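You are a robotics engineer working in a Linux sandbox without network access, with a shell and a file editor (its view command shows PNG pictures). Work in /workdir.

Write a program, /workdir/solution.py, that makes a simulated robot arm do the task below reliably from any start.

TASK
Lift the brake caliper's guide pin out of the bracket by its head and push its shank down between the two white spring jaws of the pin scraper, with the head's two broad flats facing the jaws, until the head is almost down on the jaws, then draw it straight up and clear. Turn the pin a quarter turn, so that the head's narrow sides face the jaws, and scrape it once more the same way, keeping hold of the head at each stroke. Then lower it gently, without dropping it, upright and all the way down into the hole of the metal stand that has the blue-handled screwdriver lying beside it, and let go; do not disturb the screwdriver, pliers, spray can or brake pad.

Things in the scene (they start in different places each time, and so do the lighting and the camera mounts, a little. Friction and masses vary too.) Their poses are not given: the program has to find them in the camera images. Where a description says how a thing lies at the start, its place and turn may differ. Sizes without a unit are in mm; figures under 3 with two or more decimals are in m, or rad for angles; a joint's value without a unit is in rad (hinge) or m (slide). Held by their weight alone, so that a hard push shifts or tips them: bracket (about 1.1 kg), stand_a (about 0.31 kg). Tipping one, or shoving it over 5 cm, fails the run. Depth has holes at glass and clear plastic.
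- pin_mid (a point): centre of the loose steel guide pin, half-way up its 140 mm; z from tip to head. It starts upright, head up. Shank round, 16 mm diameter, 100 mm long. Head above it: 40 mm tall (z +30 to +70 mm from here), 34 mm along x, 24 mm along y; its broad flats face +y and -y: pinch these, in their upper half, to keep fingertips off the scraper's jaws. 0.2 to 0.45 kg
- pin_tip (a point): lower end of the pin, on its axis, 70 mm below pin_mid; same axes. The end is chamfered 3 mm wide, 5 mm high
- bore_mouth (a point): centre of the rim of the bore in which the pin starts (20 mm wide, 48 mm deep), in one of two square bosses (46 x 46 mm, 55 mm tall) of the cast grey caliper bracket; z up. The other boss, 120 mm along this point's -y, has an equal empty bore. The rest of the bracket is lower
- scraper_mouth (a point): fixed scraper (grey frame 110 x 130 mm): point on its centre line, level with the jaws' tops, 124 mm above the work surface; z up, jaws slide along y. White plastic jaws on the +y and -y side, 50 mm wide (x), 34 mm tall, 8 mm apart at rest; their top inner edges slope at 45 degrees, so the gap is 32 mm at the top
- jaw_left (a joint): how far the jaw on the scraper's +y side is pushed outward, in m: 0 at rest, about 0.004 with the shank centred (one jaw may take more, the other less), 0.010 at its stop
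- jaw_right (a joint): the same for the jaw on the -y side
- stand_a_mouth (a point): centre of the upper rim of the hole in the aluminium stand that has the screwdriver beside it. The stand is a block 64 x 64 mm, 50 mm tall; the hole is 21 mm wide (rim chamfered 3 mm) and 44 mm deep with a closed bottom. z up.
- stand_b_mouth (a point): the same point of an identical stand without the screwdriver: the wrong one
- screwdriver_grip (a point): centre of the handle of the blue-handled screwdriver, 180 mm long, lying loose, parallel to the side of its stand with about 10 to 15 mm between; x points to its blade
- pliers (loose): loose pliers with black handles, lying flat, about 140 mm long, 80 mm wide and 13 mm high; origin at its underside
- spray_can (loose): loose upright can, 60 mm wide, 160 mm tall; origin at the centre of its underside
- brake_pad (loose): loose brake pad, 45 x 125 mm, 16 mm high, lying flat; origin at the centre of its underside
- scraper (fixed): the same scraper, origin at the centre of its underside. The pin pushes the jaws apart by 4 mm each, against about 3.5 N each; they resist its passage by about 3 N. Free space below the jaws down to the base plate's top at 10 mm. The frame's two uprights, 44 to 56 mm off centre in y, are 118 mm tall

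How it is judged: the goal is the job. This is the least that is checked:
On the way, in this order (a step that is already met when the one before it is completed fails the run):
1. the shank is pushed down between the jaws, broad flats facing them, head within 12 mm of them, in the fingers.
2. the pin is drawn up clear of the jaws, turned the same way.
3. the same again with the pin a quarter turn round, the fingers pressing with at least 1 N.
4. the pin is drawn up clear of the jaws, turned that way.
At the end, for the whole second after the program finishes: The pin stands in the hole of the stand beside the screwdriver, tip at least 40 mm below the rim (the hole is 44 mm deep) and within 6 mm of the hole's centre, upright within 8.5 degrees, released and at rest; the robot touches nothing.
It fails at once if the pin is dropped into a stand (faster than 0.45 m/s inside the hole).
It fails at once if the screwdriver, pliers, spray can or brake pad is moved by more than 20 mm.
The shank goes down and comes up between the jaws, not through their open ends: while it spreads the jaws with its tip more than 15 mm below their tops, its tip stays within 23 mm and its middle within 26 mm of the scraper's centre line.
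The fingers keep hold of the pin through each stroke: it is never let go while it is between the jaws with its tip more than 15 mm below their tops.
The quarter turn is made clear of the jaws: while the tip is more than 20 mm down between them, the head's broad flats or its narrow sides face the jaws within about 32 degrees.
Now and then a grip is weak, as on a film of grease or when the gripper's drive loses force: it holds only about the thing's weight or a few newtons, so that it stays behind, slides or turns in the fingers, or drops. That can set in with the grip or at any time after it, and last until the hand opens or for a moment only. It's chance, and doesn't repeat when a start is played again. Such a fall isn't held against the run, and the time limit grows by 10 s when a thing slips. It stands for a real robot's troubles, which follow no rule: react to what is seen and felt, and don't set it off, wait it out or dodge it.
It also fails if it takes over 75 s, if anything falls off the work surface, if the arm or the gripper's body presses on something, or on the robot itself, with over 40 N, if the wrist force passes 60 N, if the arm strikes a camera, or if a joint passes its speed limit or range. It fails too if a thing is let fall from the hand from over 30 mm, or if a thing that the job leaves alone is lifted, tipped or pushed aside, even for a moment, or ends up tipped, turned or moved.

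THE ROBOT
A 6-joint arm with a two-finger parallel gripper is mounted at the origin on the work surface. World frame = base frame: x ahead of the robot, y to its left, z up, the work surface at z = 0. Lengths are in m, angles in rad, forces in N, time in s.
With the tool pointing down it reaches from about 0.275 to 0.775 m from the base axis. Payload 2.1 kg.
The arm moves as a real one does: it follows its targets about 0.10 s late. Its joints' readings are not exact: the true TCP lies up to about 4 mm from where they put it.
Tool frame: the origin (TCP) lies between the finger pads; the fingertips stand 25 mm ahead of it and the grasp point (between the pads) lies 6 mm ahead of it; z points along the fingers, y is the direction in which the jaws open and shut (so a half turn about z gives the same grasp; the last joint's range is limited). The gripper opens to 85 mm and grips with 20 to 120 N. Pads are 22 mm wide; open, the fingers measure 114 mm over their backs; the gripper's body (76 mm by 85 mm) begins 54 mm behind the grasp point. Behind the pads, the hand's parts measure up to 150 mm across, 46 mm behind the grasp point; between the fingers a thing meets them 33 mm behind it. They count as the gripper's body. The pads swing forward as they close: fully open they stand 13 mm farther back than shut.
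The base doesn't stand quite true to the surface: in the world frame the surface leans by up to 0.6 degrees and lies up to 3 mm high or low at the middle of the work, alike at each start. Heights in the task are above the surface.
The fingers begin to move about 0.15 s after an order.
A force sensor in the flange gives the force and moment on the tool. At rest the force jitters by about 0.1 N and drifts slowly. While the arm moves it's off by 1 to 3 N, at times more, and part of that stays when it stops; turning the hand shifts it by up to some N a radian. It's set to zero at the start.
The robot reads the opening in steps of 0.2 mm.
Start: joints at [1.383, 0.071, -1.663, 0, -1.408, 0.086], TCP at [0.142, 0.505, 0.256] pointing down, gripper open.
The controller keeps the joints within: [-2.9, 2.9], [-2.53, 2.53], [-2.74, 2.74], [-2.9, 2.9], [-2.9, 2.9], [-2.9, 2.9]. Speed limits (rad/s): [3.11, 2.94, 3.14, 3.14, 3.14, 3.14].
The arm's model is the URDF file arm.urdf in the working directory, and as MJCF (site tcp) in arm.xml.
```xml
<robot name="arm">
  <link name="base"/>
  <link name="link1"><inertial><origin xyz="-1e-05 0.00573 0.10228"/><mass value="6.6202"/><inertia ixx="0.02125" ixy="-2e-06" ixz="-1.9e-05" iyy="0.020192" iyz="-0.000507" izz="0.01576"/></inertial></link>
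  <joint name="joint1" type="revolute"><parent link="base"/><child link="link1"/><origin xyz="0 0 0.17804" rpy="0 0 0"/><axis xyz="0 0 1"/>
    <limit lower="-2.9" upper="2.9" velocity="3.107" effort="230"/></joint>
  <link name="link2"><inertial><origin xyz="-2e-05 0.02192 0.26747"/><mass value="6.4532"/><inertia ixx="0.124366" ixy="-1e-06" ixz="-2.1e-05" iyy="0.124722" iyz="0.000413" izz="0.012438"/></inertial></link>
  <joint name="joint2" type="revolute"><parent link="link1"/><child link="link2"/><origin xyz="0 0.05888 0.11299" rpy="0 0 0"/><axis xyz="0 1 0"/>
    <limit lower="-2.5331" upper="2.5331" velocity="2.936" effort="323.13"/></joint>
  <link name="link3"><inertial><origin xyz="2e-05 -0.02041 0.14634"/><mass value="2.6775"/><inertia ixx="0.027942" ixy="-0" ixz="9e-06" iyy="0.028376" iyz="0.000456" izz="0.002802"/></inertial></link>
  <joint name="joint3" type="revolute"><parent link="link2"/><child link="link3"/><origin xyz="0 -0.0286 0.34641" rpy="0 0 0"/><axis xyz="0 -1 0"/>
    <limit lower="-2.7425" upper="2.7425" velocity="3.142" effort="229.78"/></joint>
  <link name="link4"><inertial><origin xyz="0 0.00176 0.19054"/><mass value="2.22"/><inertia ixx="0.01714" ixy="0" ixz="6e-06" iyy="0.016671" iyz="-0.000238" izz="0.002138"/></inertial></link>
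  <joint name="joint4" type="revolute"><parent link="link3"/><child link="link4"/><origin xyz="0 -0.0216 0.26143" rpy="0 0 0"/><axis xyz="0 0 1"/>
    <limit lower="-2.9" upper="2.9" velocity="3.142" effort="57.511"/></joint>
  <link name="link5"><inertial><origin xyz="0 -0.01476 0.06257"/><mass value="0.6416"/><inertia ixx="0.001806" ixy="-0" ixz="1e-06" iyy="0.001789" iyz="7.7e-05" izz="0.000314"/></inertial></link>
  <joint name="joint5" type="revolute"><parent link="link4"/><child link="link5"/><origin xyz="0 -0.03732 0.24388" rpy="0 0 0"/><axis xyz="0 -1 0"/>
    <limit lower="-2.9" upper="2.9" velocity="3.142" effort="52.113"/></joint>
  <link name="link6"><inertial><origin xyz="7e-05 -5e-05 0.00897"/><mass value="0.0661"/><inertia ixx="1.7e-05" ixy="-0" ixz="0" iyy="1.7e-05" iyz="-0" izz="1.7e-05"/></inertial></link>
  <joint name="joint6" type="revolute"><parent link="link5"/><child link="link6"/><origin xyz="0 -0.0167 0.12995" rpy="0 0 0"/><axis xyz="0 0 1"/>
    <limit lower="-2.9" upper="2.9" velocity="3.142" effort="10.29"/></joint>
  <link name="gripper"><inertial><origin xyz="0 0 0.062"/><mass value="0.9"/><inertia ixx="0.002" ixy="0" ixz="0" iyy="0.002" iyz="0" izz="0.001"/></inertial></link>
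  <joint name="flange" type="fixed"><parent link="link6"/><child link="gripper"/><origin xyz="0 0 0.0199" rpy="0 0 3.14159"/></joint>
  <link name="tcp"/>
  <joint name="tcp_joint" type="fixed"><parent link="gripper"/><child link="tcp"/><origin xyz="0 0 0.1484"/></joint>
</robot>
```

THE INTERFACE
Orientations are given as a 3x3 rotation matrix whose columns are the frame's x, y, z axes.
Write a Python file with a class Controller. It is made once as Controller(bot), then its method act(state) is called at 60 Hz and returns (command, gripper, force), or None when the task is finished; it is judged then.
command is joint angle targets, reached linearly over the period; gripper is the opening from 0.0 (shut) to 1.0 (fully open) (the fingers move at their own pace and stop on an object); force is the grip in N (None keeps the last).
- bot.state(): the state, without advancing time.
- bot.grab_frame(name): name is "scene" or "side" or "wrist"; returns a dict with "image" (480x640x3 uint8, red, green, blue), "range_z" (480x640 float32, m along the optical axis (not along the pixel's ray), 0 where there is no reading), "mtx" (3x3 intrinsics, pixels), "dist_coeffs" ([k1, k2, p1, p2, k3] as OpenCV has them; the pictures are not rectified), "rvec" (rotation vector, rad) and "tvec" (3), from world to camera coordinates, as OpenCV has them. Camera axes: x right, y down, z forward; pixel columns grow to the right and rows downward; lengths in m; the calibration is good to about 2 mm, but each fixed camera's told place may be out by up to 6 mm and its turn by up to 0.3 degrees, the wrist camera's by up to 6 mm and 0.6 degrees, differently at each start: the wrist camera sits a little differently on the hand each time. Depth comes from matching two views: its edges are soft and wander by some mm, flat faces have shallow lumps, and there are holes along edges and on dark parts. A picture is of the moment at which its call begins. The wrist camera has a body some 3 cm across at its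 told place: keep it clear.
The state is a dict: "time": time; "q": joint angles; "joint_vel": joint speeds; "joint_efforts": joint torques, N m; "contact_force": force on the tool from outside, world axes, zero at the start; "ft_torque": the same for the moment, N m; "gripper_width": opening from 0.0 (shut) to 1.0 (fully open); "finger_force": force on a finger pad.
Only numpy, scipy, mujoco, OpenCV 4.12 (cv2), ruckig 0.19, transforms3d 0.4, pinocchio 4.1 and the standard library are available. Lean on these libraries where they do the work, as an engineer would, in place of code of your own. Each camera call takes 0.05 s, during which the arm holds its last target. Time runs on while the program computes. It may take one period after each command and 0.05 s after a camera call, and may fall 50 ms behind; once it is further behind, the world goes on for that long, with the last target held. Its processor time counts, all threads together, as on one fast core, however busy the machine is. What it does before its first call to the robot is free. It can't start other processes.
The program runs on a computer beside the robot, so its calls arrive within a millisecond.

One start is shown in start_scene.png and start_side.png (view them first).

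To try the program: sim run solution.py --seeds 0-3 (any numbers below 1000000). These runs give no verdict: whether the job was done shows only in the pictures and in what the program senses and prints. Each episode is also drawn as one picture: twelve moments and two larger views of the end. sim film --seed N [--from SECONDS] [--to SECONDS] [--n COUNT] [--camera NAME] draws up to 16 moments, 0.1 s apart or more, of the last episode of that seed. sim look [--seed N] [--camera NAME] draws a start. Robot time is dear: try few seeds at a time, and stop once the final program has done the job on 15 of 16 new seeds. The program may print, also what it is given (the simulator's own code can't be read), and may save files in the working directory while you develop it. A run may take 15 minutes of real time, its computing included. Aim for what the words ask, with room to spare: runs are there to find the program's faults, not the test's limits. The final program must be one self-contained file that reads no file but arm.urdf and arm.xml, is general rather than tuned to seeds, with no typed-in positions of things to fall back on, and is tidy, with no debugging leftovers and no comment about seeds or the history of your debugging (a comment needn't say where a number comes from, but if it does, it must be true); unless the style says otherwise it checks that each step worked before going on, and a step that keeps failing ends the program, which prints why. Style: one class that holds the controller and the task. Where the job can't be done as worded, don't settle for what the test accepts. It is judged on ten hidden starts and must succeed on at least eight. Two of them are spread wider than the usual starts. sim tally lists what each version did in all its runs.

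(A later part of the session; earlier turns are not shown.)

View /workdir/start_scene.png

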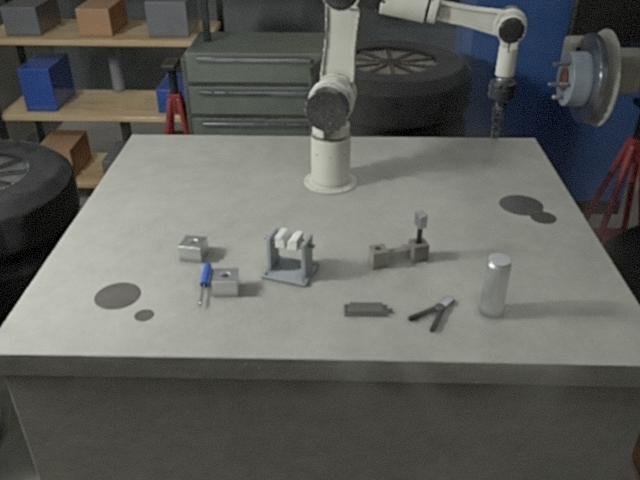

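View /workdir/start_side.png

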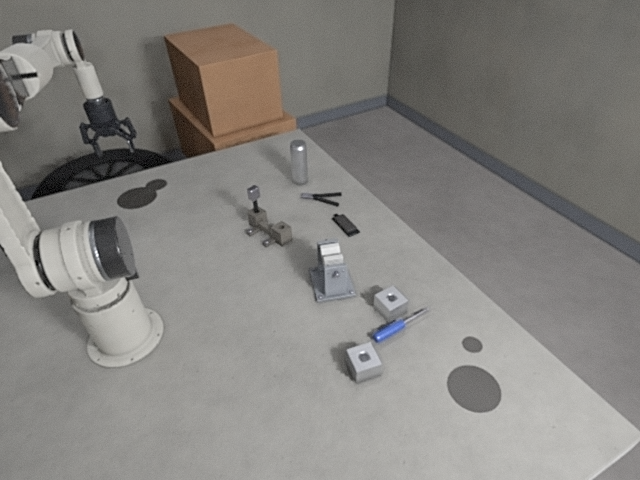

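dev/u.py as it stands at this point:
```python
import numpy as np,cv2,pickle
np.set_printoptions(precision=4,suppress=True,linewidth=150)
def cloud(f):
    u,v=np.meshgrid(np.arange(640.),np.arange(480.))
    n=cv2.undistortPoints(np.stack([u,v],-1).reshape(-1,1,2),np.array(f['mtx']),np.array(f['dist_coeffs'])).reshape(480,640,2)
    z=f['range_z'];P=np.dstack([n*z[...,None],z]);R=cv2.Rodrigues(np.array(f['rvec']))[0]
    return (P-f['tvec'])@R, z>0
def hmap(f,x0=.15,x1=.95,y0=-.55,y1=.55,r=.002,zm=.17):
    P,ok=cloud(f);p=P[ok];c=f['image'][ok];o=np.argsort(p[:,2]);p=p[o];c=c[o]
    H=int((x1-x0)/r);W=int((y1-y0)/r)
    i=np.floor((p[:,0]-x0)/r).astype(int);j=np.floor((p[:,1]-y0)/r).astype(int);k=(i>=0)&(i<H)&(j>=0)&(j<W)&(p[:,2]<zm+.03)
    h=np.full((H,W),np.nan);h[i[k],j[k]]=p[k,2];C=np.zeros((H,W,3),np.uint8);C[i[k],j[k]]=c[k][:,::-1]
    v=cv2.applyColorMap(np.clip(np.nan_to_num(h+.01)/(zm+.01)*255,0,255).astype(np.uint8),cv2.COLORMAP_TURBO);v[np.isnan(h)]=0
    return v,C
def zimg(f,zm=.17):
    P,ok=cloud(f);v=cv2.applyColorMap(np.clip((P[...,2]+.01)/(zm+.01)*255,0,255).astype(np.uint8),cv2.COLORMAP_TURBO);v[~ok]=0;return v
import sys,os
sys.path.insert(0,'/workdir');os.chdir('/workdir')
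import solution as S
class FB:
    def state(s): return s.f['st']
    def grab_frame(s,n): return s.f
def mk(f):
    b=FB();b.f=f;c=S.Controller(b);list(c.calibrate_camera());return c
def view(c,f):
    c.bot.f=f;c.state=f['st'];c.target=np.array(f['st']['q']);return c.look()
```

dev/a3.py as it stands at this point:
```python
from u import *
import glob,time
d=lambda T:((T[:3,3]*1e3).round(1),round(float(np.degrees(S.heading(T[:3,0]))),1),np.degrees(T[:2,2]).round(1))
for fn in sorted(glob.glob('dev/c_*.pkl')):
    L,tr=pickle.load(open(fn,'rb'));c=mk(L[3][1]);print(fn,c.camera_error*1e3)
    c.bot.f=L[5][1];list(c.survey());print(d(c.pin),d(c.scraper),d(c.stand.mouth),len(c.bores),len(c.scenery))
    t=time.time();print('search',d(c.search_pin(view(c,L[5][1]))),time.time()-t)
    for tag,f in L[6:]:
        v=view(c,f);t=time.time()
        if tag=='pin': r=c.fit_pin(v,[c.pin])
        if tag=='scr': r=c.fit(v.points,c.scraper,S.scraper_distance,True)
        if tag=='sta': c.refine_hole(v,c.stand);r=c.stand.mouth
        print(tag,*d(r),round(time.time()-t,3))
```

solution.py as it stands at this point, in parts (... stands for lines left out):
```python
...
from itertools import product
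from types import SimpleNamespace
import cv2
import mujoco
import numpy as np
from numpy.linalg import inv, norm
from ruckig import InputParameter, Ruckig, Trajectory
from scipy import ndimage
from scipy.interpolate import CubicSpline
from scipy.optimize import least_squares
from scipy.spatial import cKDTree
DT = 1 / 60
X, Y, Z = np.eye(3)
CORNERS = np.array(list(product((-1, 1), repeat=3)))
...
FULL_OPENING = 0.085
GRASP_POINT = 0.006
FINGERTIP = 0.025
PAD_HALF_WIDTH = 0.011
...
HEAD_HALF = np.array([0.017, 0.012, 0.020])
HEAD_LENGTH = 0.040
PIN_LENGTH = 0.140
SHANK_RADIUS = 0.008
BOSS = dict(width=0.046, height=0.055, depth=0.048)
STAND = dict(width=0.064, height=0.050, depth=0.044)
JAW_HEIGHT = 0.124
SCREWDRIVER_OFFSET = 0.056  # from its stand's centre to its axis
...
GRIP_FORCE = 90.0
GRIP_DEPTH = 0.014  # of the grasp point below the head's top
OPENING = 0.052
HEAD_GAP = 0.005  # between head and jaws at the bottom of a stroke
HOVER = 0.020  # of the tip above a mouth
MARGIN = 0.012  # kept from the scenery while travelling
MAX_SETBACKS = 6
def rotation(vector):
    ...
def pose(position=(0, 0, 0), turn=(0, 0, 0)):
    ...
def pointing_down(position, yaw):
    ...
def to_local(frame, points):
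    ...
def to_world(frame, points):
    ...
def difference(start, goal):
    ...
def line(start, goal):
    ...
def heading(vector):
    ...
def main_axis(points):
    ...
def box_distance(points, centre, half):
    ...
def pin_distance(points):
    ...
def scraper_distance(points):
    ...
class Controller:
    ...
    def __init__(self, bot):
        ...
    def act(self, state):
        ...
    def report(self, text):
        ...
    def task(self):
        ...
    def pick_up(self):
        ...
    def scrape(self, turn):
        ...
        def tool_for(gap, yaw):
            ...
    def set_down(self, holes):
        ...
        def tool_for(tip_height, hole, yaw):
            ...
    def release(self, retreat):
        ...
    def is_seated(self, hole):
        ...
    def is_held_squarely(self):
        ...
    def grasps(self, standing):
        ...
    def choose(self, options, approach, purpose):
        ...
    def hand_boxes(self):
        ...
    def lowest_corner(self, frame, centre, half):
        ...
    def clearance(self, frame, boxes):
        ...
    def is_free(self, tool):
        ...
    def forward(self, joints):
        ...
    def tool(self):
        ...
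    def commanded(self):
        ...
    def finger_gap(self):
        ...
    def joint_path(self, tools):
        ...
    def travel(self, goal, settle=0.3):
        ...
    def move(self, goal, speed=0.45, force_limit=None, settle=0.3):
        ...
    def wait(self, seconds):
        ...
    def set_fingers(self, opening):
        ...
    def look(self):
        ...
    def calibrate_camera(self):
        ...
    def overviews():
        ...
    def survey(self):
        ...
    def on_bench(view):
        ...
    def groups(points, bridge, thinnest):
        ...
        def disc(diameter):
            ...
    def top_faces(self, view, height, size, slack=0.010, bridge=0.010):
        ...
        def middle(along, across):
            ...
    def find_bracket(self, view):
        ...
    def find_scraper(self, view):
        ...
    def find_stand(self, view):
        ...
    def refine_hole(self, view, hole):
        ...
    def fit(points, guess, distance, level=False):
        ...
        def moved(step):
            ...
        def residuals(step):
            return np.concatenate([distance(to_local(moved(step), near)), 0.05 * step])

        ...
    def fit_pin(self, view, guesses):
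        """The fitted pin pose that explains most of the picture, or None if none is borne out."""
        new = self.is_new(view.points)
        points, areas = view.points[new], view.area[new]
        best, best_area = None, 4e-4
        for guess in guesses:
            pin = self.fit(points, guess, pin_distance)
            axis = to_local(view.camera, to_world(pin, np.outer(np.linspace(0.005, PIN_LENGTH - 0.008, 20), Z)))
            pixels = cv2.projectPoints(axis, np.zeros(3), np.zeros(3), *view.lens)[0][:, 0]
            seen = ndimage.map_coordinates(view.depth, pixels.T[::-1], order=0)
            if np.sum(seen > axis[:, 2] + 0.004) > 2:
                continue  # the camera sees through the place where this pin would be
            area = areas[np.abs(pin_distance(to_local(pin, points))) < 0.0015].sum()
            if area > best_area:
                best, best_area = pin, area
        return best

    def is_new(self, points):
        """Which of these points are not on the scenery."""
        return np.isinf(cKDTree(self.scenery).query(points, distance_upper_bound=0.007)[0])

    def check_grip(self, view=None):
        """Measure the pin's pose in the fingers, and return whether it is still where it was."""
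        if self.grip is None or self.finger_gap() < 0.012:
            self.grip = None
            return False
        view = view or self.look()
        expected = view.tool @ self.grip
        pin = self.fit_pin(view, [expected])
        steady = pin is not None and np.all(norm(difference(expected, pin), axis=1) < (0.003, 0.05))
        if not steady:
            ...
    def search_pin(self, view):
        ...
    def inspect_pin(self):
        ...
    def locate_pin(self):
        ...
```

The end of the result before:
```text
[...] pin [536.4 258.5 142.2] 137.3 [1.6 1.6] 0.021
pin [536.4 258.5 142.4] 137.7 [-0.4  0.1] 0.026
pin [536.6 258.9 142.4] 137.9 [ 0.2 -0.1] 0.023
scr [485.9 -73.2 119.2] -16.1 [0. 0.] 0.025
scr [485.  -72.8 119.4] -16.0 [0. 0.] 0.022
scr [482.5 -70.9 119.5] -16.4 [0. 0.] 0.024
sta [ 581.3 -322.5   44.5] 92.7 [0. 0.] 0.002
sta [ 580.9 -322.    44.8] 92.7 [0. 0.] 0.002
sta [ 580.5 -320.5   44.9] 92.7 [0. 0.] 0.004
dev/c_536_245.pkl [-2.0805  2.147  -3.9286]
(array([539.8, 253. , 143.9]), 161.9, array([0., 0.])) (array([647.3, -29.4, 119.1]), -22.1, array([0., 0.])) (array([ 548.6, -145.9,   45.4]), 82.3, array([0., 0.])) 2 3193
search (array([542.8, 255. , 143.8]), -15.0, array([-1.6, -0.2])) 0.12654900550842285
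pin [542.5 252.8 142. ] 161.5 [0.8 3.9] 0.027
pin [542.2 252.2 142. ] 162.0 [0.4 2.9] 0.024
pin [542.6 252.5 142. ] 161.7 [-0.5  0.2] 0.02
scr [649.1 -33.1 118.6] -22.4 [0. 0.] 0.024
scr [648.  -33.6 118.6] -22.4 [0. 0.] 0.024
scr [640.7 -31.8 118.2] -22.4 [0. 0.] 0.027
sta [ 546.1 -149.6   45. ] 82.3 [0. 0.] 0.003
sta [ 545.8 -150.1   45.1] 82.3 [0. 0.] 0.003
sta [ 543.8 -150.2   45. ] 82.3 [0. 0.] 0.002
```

```bash
cd /workdir; cat > dev/a5.py <<'E'
from u import *
import glob,time
ims=[]
for fn in sorted(glob.glob('dev/c_*.pkl')):
    L,tr=pickle.load(open(fn,'rb'));c=mk(L[3][1]);c.bot.f=L[5][1];list(c.survey());col=[]
    for tag,f in L[7:9]:
        v=view(c,f);r=c.fit_pin(v,[c.pin]);q=S.to_local(r,v.points)
        k=(abs(q)<[.013,.008,.003]).all(1);p=v.points[k];n=np.linalg.eigh(np.cov(p.T))[1][:,0];n*=-np.sign(n[2])
        print(np.degrees(r[:2,2]).round(1),np.degrees(n[:2]).round(1),k.sum())
        im=np.zeros((520,380,3),'u1')
        for x,y,z in q[(abs(q[:,:2])<.019).all(1)&(q[:,2]<.095)&(q[:,2]>-.004)]*1e3:
            im[int(20+z*5),int(95+x*5)]=255;im[int(20+z*5),int(285+y*5)]=(0,255,0)
        for x0,h in((95,17),(285,12)):
            cv2.rectangle(im,(x0-h*5,20),(x0+h*5,220),(0,0,160));cv2.rectangle(im,(x0-40,220),(x0+40,519),(0,0,160))
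        col.append(im)
    ims.append(np.vstack(col))
cv2.imwrite('m.png',np.hstack(ims))
E
python3 dev/a5.py
```

View /workdir/m.png

```text
[0.1 1.2] [-0.6  0.4] 1326
[-0.1 -0.1] [-0.7 -0.8] 1362
[0.3 2.2] [-0.2  0.7] 1279
[0.4 0.6] [-0.3 -0.3] 1242
[-0.1  1.2] [-0.5  0.1] 1292
[-0.8  0.3] [-0.5 -0.4] 1314
[-0.4  0.1] [-0.3 -0.3] 1254
[ 0.2 -0.1] [0.  0.6] 1242
[0.4 2.9] [-0.5  0.1] 1316
[-0.5  0.2] [-0.6 -0. ] 1323
```

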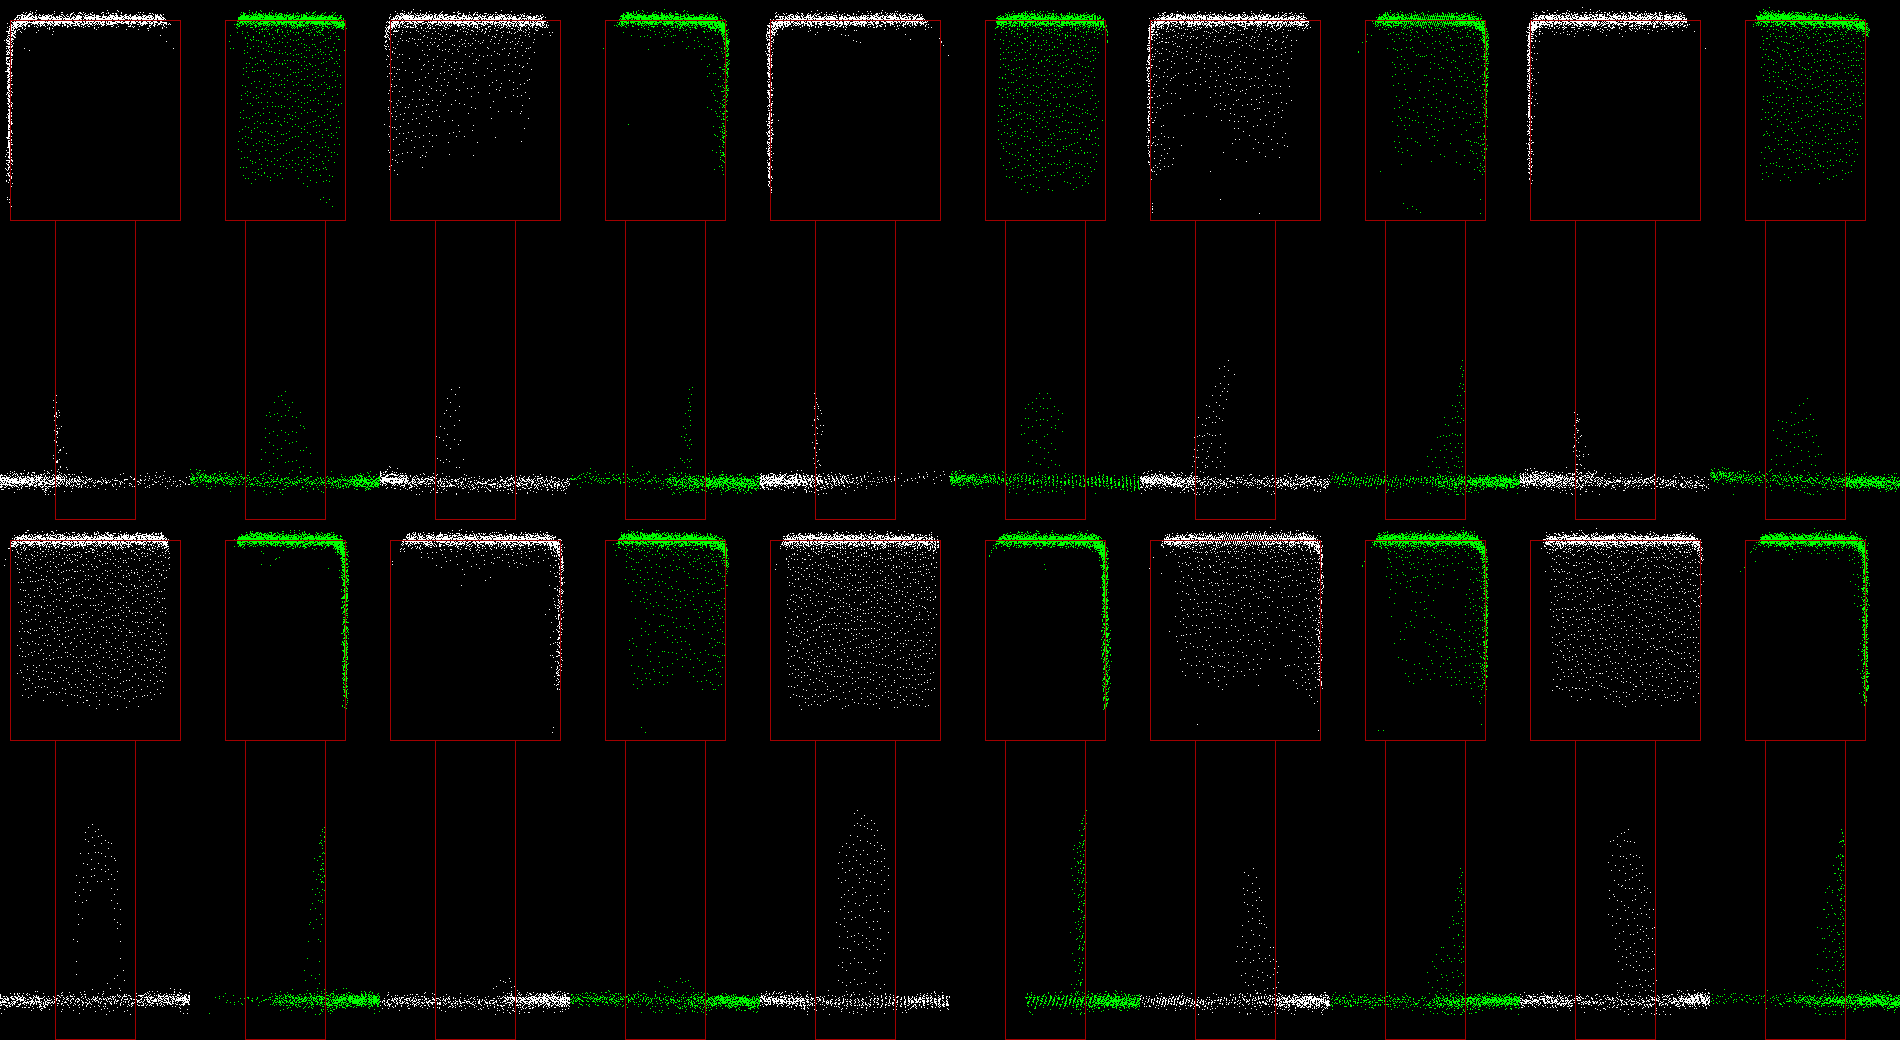

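```bash
cd /workdir; python3 - <<'E'
s=open('solution.py').read()
if 'def polish_pin' not in s:
  s=s.replace('''                best, best_area = pin, area
        return best
''','''                best, best_area = pin, area
        return None if best is None else self.polish_pin(points, best)

    def polish_pin(self, points, pin):
        """Refit without the head's edges, which the depth rounds off; centre it between hidden sides."""
        local = to_local(pin, points)
        at_face = np.abs(local - HEAD_LENGTH / 2 * Z) > HEAD_HALF - 0.004
        on_pin = np.abs(pin_distance(local)) < 0.003
        on_head = on_pin & (local[:, 2] < HEAD_LENGTH)
        inside_face = on_head & (at_face.sum(axis=1) == 1)
        shift = np.zeros(3)
        for axis in (0, 1):
            if on_head.any() and np.sum(inside_face & at_face[:, axis]) < 25:
                low, high = np.percentile(local[on_head, axis], (2, 98))
                shift[axis] = np.clip((low + high) / 2, -0.002, 0.002)
        return self.fit(points[inside_face | (on_pin & ~on_head)], pin @ pose(shift), pin_distance)
''')
  s=s.replace("0.05 * step])","np.where(np.arange(len(step)) < 3, 1.0, 0.05) * step])")
  s=s.replace('''            return np.concatenate([distance(to_local(moved(step), near)), np.where(np.arange(len(step)) < 3, 1.0, 0.05) * step])''','''            return np.concatenate([distance(to_local(moved(step), near)), step[:3], 0.05 * step[3:]])''')
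open('solution.py','w').write(s)
E
python3 dev/a3.py | grep -E "^pin|pkl"; cat solution.py dev/rec.py > dev/run.py; sim run dev/run.py --seeds 0-3
```

```text
dev/c_494_370.pkl [ 1.6493  0.5862 -4.0773]
pin [497.8 377.7 142.8] 169.2 [-0.2  0.7] 0.029
pin [497.2 377.2 142.8] 169.4 [-0.3  0.6] 0.028
pin [497.2 377.  142.7] 169.6 [-0.6 -0.2] 0.025
dev/c_523_261.pkl [2.011  0.1821 2.8726]
pin [532.  266.5 142. ] 130.7 [1.4 2.7] 0.031
pin [532.5 265.7 142.1] 129.4 [-0.3  2.2] 0.038
pin [533.1 265.5 142. ] 131.9 [-0.1  0.1] 0.031
dev/c_524_235.pkl [-1.2149 -3.4527 -2.6128]
pin [528.9 242.8 142.3] 178.2 [-0.7  0.1] 0.03
pin [528.3 242.6 142.5] 177.8 [-0.1  0.5] 0.034
pin [527.7 242.6 142.5] 178.0 [-0.3  0.1] 0.032
dev/c_534_256.pkl [-3.5386  1.2702 -0.4871]
pin [537.  258.4 142.2] 137.8 [1.9 1.8] 0.031
pin [536.7 258.6 142.4] 138.0 [-0.7 -0. ] 0.035
pin [536.6 259.1 142.4] 137.7 [-0.1 -0.2] 0.032
dev/c_536_245.pkl [-2.0805  2.147  -3.9286]
pin [543.8 256.  142.3] 161.5 [0.2 2.7] 0.041
pin [543.4 255.4 142.1] 162.1 [-0.5  1.5] 0.039
pin [542.5 252.6 142. ] 161.9 [-0.4  0.1] 0.032
seed 0: ran (30.21 s, 0.38 s of it while the program computed)
  peaks (forces smoothed over 0.04 s; joint_speed as a share of its limit): {'wrist_N': 6.94, 'joint_speed': 0.56}
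  printed:
      4.9 s:   pin True [542.8 253.4 143.1] tilt 0.4 tip-stand [395.1  51.5 -43.1]
      7.2 s:   grip True top/tip [ -0.    0.2  -8.    0.3  -1.3 132. ] w 22.8 F 88
      8.9 s:   grip True top/tip [  0.   -0.5  -8.   -0.   -0.  132. ] w 22.8 F 88
     13.6 s:   guard 16 True dF [-2.3 -0.3  1.9] max 8.5 left -0.5
     15.4 s: stroke made, down to 4.5 mm above the jaws
     19.7 s:   guard 16 True dF [-1.1  0.8  2.4] max 9.0 left -0.5
     21.5 s: stroke made, down to 4.4 mm above the jaws
     27.3 s:   guard 3 False dF [-0.6  0.8  5.8] max 6.0 left 3.2
     28.8 s:   pin True [ 546.2 -148.4  142.2] tilt 0.3 tip-stand [ -0.5  -0.7 -43.8]
     28.8 s: done: the pin is scraped twice and stands in its stand
    log dev/r/b2d93b.pkl
seed 1: ran (30.53 s, 0.47 s of it while the program computed)
  peaks (forces smoothed over 0.04 s; joint_speed as a share of its limit): {'wrist_N': 5.79, 'joint_speed': 0.56}
  printed:
      4.8 s:   pin True [528.2 243.5 142.5] tilt 0.1 tip-stand [486.1 -73.5 -44. ]
      7.2 s:   grip True top/tip [ -0.3   0.1  -8.   -1.7  -0.7 132. ] w 23.0 F 88
     13.4 s:   guard 16 True dF [-1.5 -0.1  1.1] max 9.4 left -0.5
     15.3 s:   grip True top/tip [ -0.3  -0.3  -8.   -1.6   0.3 132. ] w 22.8 F 88
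     15.3 s: stroke made, down to 4.5 mm above the jaws
     19.6 s:   guard 16 True dF [-1.4 -0.2  0.6] max 8.3 left -0.5
     21.5 s: stroke made, down to 4.4 mm above the jaws
     27.6 s:   guard 3 False dF [-0.5  0.4  6.5] max 6.8 left 3.4
     29.1 s:   pin True [ 418.5 -246.   141.5] tilt 7.7 tip-stand [ -0.4  -2.6 -43.4]
     29.1 s: done: the pin is scraped twice and stands in its stand
    log dev/r/a1dcb9.pkl
seed 2: ran (31.06 s, 0.23 s of it while the program computed)
  peaks (forces smoothed over 0.04 s; joint_speed as a share of its limit): {'wrist_N': 5.8, 'joint_speed': 0.5}
  printed:
      4.9 s:   pin True [536.4 258.4 142.3] tilt 0.6 tip-stand [583.5  30.8 -44.2]
      7.1 s:   grip True top/tip [ -0.6   0.6  -8.3  -0.1  -0.9 131.7] w 23.0 F 89
      8.9 s:   grip True top/tip [ -0.5  -0.   -8.3  -0.2   0.1 131.7] w 23.0 F 88
     12.3 s:   guard 16 False dF [-0.   0.1  1.3] max 17.8 left 82.3
     13.2 s: the stroke ended with the head 87 mm above the jaws
     14.9 s:   guard 16 False dF [-0.4  0.4  1.8] max 18.8 left 82.3
     15.8 s: the stroke ended with the head 87 mm above the jaws
     17.7 s:   guard 16 False dF [-0.2  0.5  1.5] max 17.9 left 82.3
     18.6 s: the stroke ended with the head 87 mm above the jaws
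     20.4 s:   guard 16 False dF [0.  0.1 1.7] max 17.9 left 82.4
     21.3 s: the stroke ended with the head 87 mm above the jaws
     23.1 s:   guard 16 False dF [-0.5  0.1  1.9] max 18.2 left 82.3
     24.1 s: the stroke ended with the head 87 mm above the jaws
     26.0 s:   guard 16 False dF [-0.1  0.4  2.1] max 18.9 left 82.3
     26.9 s: the stroke ended with the head 87 mm above the jaws
     28.7 s:   guard 16 False dF [0.8 0.3 1.7] max 18.9 left 82.3
     29.6 s: giving up: too many setbacks, the last being that the stroke ended with the head 87 mm above the jaws
    log dev/r/c359d4.pkl
seed 3: ran (30.77 s, 0.42 s of it while the program computed)
  peaks (forces smoothed over 0.04 s; joint_speed as a share of its limit): {'wrist_N': 6.46, 'joint_speed': 0.56}
  printed:
      5.1 s:   pin True [497.2 376.7 142.2] tilt 0.3 tip-stand [684.9 -82.9 -42.7]
      7.4 s:   grip True top/tip [ -0.    0.6  -8.   -0.6  -1.4 132. ] w 23.0 F 88
     11.3 s:   grip True top/tip [  0.   -0.3  -8.   -0.7  -0.2 132. ] w 23.0 F 88
     13.8 s:   guard 16 True dF [-1.3  0.3  1.2] max 7.5 left -0.5
     15.6 s: stroke made, down to 4.5 mm above the jaws
     19.9 s:   guard 16 True dF [-1.8 -0.1  0.5] max 7.6 left -0.5
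     21.7 s: stroke made, down to 4.4 mm above the jaws
     27.9 s:   guard 3 False dF [-0.9  0.2  5. ] max 5.2 left 3.3
     29.3 s:   pin True [ 542.9 -313.8  141. ] tilt 0.6 tip-stand [  0.1  -0.6 -43.8]
     29.3 s: done: the pin is scraped twice and stands in its stand
    log dev/r/996ea9.pkl
seed 0 drawn, picture: /workdir/pics/film_14_0.png
seed 1 drawn, picture: /workdir/pics/film_14_1.png
seed 2 drawn, picture: /workdir/pics/film_14_2.png
seed 3 drawn, picture: /workdir/pics/film_14_3.png
4 run
```

```bash
cd /workdir; cat > dev/tr.py <<'E'
from u import *
L,tr=pickle.load(open(f'dev/r/{sys.argv[1]}.pkl','rb'));c=mk(L[0]);a,b,n=map(float,sys.argv[2:5])
for st,q,g in [t for t in tr if a<t[0]['time']<b][::int(n)]: print(round(st['time'],2),round(st['gripper_width']*85,1),round(st['finger_force'],1),st['contact_force'].round(1),st['ft_torque'].round(2),(c.forward(st['q'])[:3,3]*1e3).round(1),((c.forward(q)-c.forward(st['q']))[:3,3]*1e3).round(1))
E
python3 dev/tr.py a1dcb9 27.1 28.5 2; python3 dev/tr.py c359d4 11.7 12.4 1; sim film --seed 1 --from 27.4 --to 28.9 --n 12 --camera wrist
```

```text
27.11 22.8 88.5 [-1.5 -1.1 -3.2] [-0.01  0.02  0.  ] [ 434.2 -239.7  135.8] [-0.   0.1 -0.7]
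27.14 22.8 88.5 [-1.4 -1.  -3.4] [-0.01  0.02  0.  ] [ 434.2 -239.7  135.6] [-0.   0.  -0.6]
27.18 22.8 88.5 [-1.4 -1.  -3.3] [-0.02  0.02  0.  ] [ 434.2 -239.7  135.4] [-0.   0.  -0.6]
27.21 22.8 88.5 [-1.4 -1.2 -3.5] [-0.02  0.01  0.01] [ 434.2 -239.7  135.2] [-0.   0.  -0.6]
27.24 22.8 88.5 [-1.4 -0.8 -3.3] [-0.02  0.01  0.  ] [ 434.2 -239.7  135.1] [-0.   0.  -0.6]
27.27 22.8 88.5 [-1.2 -0.8 -3.5] [-0.03  0.01  0.01] [ 434.2 -239.7  134.9] [-0.   0.  -0.6]
27.31 22.8 88.5 [-1.4 -1.  -3.6] [-0.02  0.03  0.  ] [ 434.2 -239.7  134.7] [-0.   0.  -0.6]
27.34 22.8 88.5 [-1.5 -0.6 -0.9] [0.01 0.06 0.  ] [ 434.2 -239.7  134.6] [-0.   0.  -0.6]
27.38 22.8 89.3 [-2.1 -0.4  2.8] [0.11 0.18 0.01] [ 434.2 -239.7  134.5] [-0.  0.  0.]
27.41 22.8 89.4 [-2.2 -0.2  3.3] [0.13 0.2  0.  ] [ 434.2 -239.7  134.5] [-0.  0.  0.]
27.44 22.8 89.4 [-2.1 -0.2  3.3] [0.13 0.19 0.  ] [ 434.2 -239.7  134.5] [-0.  0.  0.]
27.48 22.8 89.4 [-2.  -0.1  3.4] [0.13 0.2  0.01] [ 434.2 -239.7  134.5] [-0.  0.  0.]
27.51 22.8 89.4 [-1.9 -0.3  3.3] [0.13 0.21 0.01] [ 434.2 -239.7  134.5] [-0.  0.  0.]
27.54 22.8 89.4 [-1.8 -0.2  3.2] [0.13 0.2  0.01] [ 434.2 -239.7  134.5] [-0.  0.  0.]
27.57 22.8 89.4 [-2.  -0.3  3.3] [0.13 0.2  0.01] [ 434.2 -239.7  134.5] [-0.  0.  0.]
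27.61 22.8 89.4 [-1.9 -0.3  3.2] [0.13 0.19 0.01] [ 434.2 -239.7  134.5] [-0.  0.  0.]
27.69 22.8 89.4 [-2.1 -0.2  3.3] [0.13 0.2  0.01] [ 434.2 -239.7  134.5] [-0.  0.  0.]
27.73 22.8 89.4 [-2.1 -0.2  3.1] [0.13 0.2  0.01] [ 434.2 -239.7  134.5] [-0.  0.  0.]
27.76 22.8 89.4 [-2.2 -0.4  3.3] [0.13 0.21 0.  ] [ 434.2 -239.7  134.5] [-0.  0.  0.]
27.79 22.8 89.4 [-1.9 -0.3  3.3] [0.13 0.19 0.01] [ 434.2 -239.7  134.5] [-0.  0.  0.]
27.82 24.3 0.8 [-1.3 -0.8 -1.3] [-0.03 -0.04  0.01] [ 434.2 -239.7  134.4] [ 0.  -0.   0.1]
27.86 28.7 0.0 [-1.4 -0.7 -0.1] [-0.    0.01  0.01] [ 434.2 -239.7  134.5] [-0.   0.   0.1]
27.89 33.7 0.0 [-1.3 -0.7  0.2] [-0.02  0.    0.01] [ 434.2 -239.7  134.5] [-0.  0.  0.]
27.93 38.5 0.0 [-1.4 -0.7  0.2] [-0.02  0.01  0.01] [ 434.2 -239.7  134.5] [-0.  0.  0.]
27.96 43.6 0.0 [-1.5 -0.6  0. ] [-0.02  0.02  0.01] [ 434.2 -239.7  134.5] [-0.   0.   0.1]
27.99 48.4 0.0 [-1.4 -0.6 -0.1] [-0.02  0.01  0.  ] [ 434.2 -239.7  134.5] [-0.   0.   0.1]
28.02 51.7 0.0 [-1.4 -0.6 -0.2] [-0.02  0.01  0.01] [ 434.2 -239.7  134.5] [-0.   0.   0.1]
28.06 51.9 0.0 [-1.3 -0.6 -0.1] [-0.02  0.01  0.01] [ 434.2 -239.7  134.5] [-0.  0.  0.]
28.09 51.9 0.0 [-1.5 -0.7 -0.1] [-0.01  0.01  0.01] [ 434.2 -239.7  134.5] [-0.  0.  0.]
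28.12 51.9 0.0 [-1.4 -0.8 -0.3] [-0.02  0.01  0.01] [ 434.2 -239.7  134.5] [-0.   0.   0.1]
28.16 51.9 0.0 [-1.3 -0.8 -0.2] [-0.02  0.02  0.  ] [ 434.2 -239.7  134.5] [-0.   0.   0.1]
28.19 51.9 0.0 [-1.3 -0.6 -0.1] [-0.01  0.01  0.01] [ 434.2 -239.7  134.5] [-0.   0.   0.5]
28.23 51.9 0.0 [-1.4 -0.8 -0.1] [-0.02  0.02  0.01] [ 434.2 -239.7  134.5] [-0.   0.   1.7]
28.26 51.9 0.0 [-1.7 -0.7 -0.1] [-0.01  0.01  0.01] [ 434.2 -239.7  134.5] [-0.   0.   3.8]
28.29 51.9 0.0 [-1.  -1.1 -0.5] [-0.03 -0.    0.01] [ 434.  -239.6  134.6] [ 0.1 -0.1  7.3]
28.32 51.9 0.0 [-1.1 -1.2 -1. ] [-0.03  0.02  0.  ] [ 433.6 -239.4  135.2] [ 0.6 -0.3 11.4]
28.36 51.9 0.0 [-0.9 -1.1 -1.3] [-0.01  0.02  0.  ] [ 433.2 -239.2  136.8] [ 1.  -0.5 15.6]
28.39 51.9 0.0 [-1.1 -1.4 -1.4] [-0.02  0.03 -0.01] [ 432.9 -239.1  139.7] [ 1.3 -0.6 19. ]
28.43 51.9 0.0 [-1.7 -1.4 -1.1] [-0.01  0.02  0.  ] [ 432.9 -239.1  144. ] [ 1.3 -0.6 21.3]
28.46 51.9 0.0 [-1.1 -0.7 -0.8] [-0.01  0.01  0.01] [ 433.1 -239.2  149.6] [ 1.1 -0.5 22.5]
28.49 51.9 0.0 [-0.3 -0.9 -0.3] [-0.01  0.01 -0.  ] [ 433.4 -239.3  155.9] [ 0.7 -0.4 22.7]
11.72 23.0 88.2 [-2.6 -0.8 -2.8] [-0.   -0.03 -0.03] [485.9 -73.1 264.4] [-0.4 -0.  -8.4]
11.73 23.0 88.2 [-2.9 -0.6 -3.2] [-0.01 -0.02 -0.03] [485.8 -73.1 263.1] [-0.3 -0.  -8.2]
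11.75 23.0 88.2 [-2.6 -0.9 -2.9] [-0.01 -0.01 -0.03] [485.6 -73.1 261.8] [-0.2 -0.  -8.1]
11.77 23.0 88.2 [-3.  -1.  -2.8] [-0.01 -0.02 -0.03] [485.5 -73.1 260.5] [-0.1 -0.  -7.9]
11.78 23.0 88.2 [-2.9 -1.4 -2.8] [-0.01 -0.01 -0.03] [485.5 -73.1 259.2] [-0.  -0.  -7.8]
11.8 23.0 88.2 [-3.5 -1.  -2.8] [-0.01 -0.01 -0.03] [485.4 -73.1 257.9] [ 0.  -0.  -7.7]
11.82 23.0 88.2 [-3.  -1.4 -3. ] [-0.   -0.02 -0.04] [485.4 -73.  256.6] [ 0.1 -0.1 -7.6]
11.83 23.0 88.2 [-3.  -1.5 -3.2] [ 0.   -0.02 -0.03] [485.3 -73.  255.4] [ 0.1 -0.1 -7.5]
11.85 23.0 88.2 [-2.8 -1.6 -3.1] [-0.01 -0.02 -0.04] [485.3 -73.1 254.1] [ 0.1 -0.  -7.4]
11.87 23.0 88.2 [-2.8 -1.5 -3.3] [-0.   -0.04 -0.04] [485.3 -73.1 252.9] [ 0.1 -0.  -7.4]
11.88 23.0 88.2 [-3.  -1.7 -3.3] [-0.   -0.02 -0.04] [485.3 -73.1 251.7] [ 0.1 -0.  -7.4]
11.9 23.0 88.2 [-3.2 -1.4 -2.8] [-0.01 -0.03 -0.03] [485.3 -73.1 250.6] [ 0.1 -0.  -7.4]
11.92 23.0 88.2 [-3.  -1.2 -2.9] [-0.01 -0.03 -0.03] [485.3 -73.1 249.4] [ 0.1 -0.  -7.4]
11.93 23.0 88.2 [-3.  -1.1 -2.8] [-0.01 -0.03 -0.04] [485.4 -73.1 248.3] [ 0.1 -0.  -7.4]
11.95 23.0 88.2 [-2.8 -1.2 -2.4] [-0.   -0.02 -0.04] [485.4 -73.1 247.1] [ 0.1 -0.  -7.4]
11.97 23.0 88.2 [-2.9 -0.8 -2.8] [-0.   -0.03 -0.04] [485.4 -73.1 245.9] [ 0.  -0.  -7.4]
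11.98 23.0 88.2 [-3.4 -0.9 -2.7] [-0.01 -0.02 -0.04] [485.4 -73.1 244.8] [ 0.  -0.  -7.4]
12.0 23.0 88.2 [-2.9 -1.6 -3. ] [-0.   -0.03 -0.03] [485.4 -73.1 243.6] [ 0.  -0.  -7.4]
12.02 23.0 88.2 [-3.1 -1.3 -3.5] [ 0.   -0.03 -0.04] [485.4 -73.1 242.5] [ 0.  -0.  -7.4]
12.03 23.0 88.2 [-2.7 -1.5 -3.4] [-0.   -0.02 -0.03] [485.4 -73.1 241.3] [ 0.  -0.  -7.5]
12.05 23.0 88.9 [-2.9 -0.1  1.3] [ 0.36 -0.07 -0.04] [485.4 -73.1 240.2] [ 0.  -0.  -7.5]
12.07 23.0 90.6 [-4.2 -0.9 14.4] [ 0.12  0.2  -0.04] [485.5 -73.1 239.2] [0. 0. 0.]
12.08 23.0 88.8 [-3.9 -0.5  0.8] [ 0.06  0.07 -0.03] [485.6 -73.1 238.2] [-0.1 -0.   1. ]
12.1 23.0 88.8 [-2.6 -1.1  0.3] [ 0.02 -0.09 -0.04] [485.6 -73.1 237.2] [-0.1 -0.   2. ]
12.12 23.0 88.8 [-1.8 -0.9 -0.3] [ 0.03 -0.29 -0.04] [485.5 -73.1 236.6] [-0.  -0.   2.6]
12.13 23.0 88.9 [-2.5 -1.3 -2.1] [-0.09 -0.31 -0.04] [485.3 -73.1 236.3] [ 0.1 -0.   2.9]
12.15 23.0 88.8 [-1.9 -0.7 -1.9] [-0.01 -0.35 -0.04] [485.3 -73.1 236.3] [ 0.2 -0.   2.8]
12.17 23.0 88.7 [-2.1 -0.7 -2.4] [ 0.01 -0.26 -0.03] [485.2 -73.1 236.5] [ 0.2 -0.   2.7]
12.18 23.0 88.7 [-2.4 -0.8 -2. ] [ 0.01 -0.17 -0.05] [485.2 -73.1 236.8] [ 0.3 -0.   2.4]
12.2 23.0 88.7 [-2.8 -1.1 -1.9] [ 0.05 -0.11 -0.03] [485.2 -73.1 237. ] [ 0.3 -0.   2.1]
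12.22 23.0 88.7 [-2.7 -1.1 -1.8] [ 0.05 -0.05 -0.04] [485.2 -73.1 237.3] [ 0.3 -0.   1.9]
12.23 23.0 88.7 [-2.7 -1.1 -1.8] [ 0.07  0.   -0.03] [485.2 -73.1 237.6] [ 0.3 -0.   1.6]
12.25 23.0 88.7 [-3.  -0.9 -2. ] [ 0.07  0.02 -0.05] [485.2 -73.1 237.8] [ 0.3 -0.   1.4]
12.27 23.0 88.7 [-3.  -1.2 -1.9] [ 0.08  0.03 -0.03] [485.3 -73.1 238. ] [ 0.2 -0.   1.2]
12.28 23.0 88.7 [-3.2 -1.1 -1.9] [ 0.08  0.04 -0.04] [485.3 -73.1 238.1] [ 0.2 -0.   1. ]
12.3 23.0 88.7 [-3.1 -0.9 -1.9] [ 0.07  0.04 -0.03] [485.3 -73.1 238.3] [ 0.2 -0.   0.9]
12.32 23.0 88.7 [-3.3 -1.1 -2.1] [ 0.07  0.04 -0.04] [485.3 -73.1 238.3] [ 0.2 -0.   0.9]
12.38 23.0 88.7 [-3.1 -1.1 -2.2] [ 0.06  0.01 -0.04] [485.3 -73.1 238.5] [ 0.1 -0.   0.7]
picture: /workdir/pics/part_0_1.png
```

View /workdir/pics/part_0_1.png

View /workdir/pics/film_14_1.png

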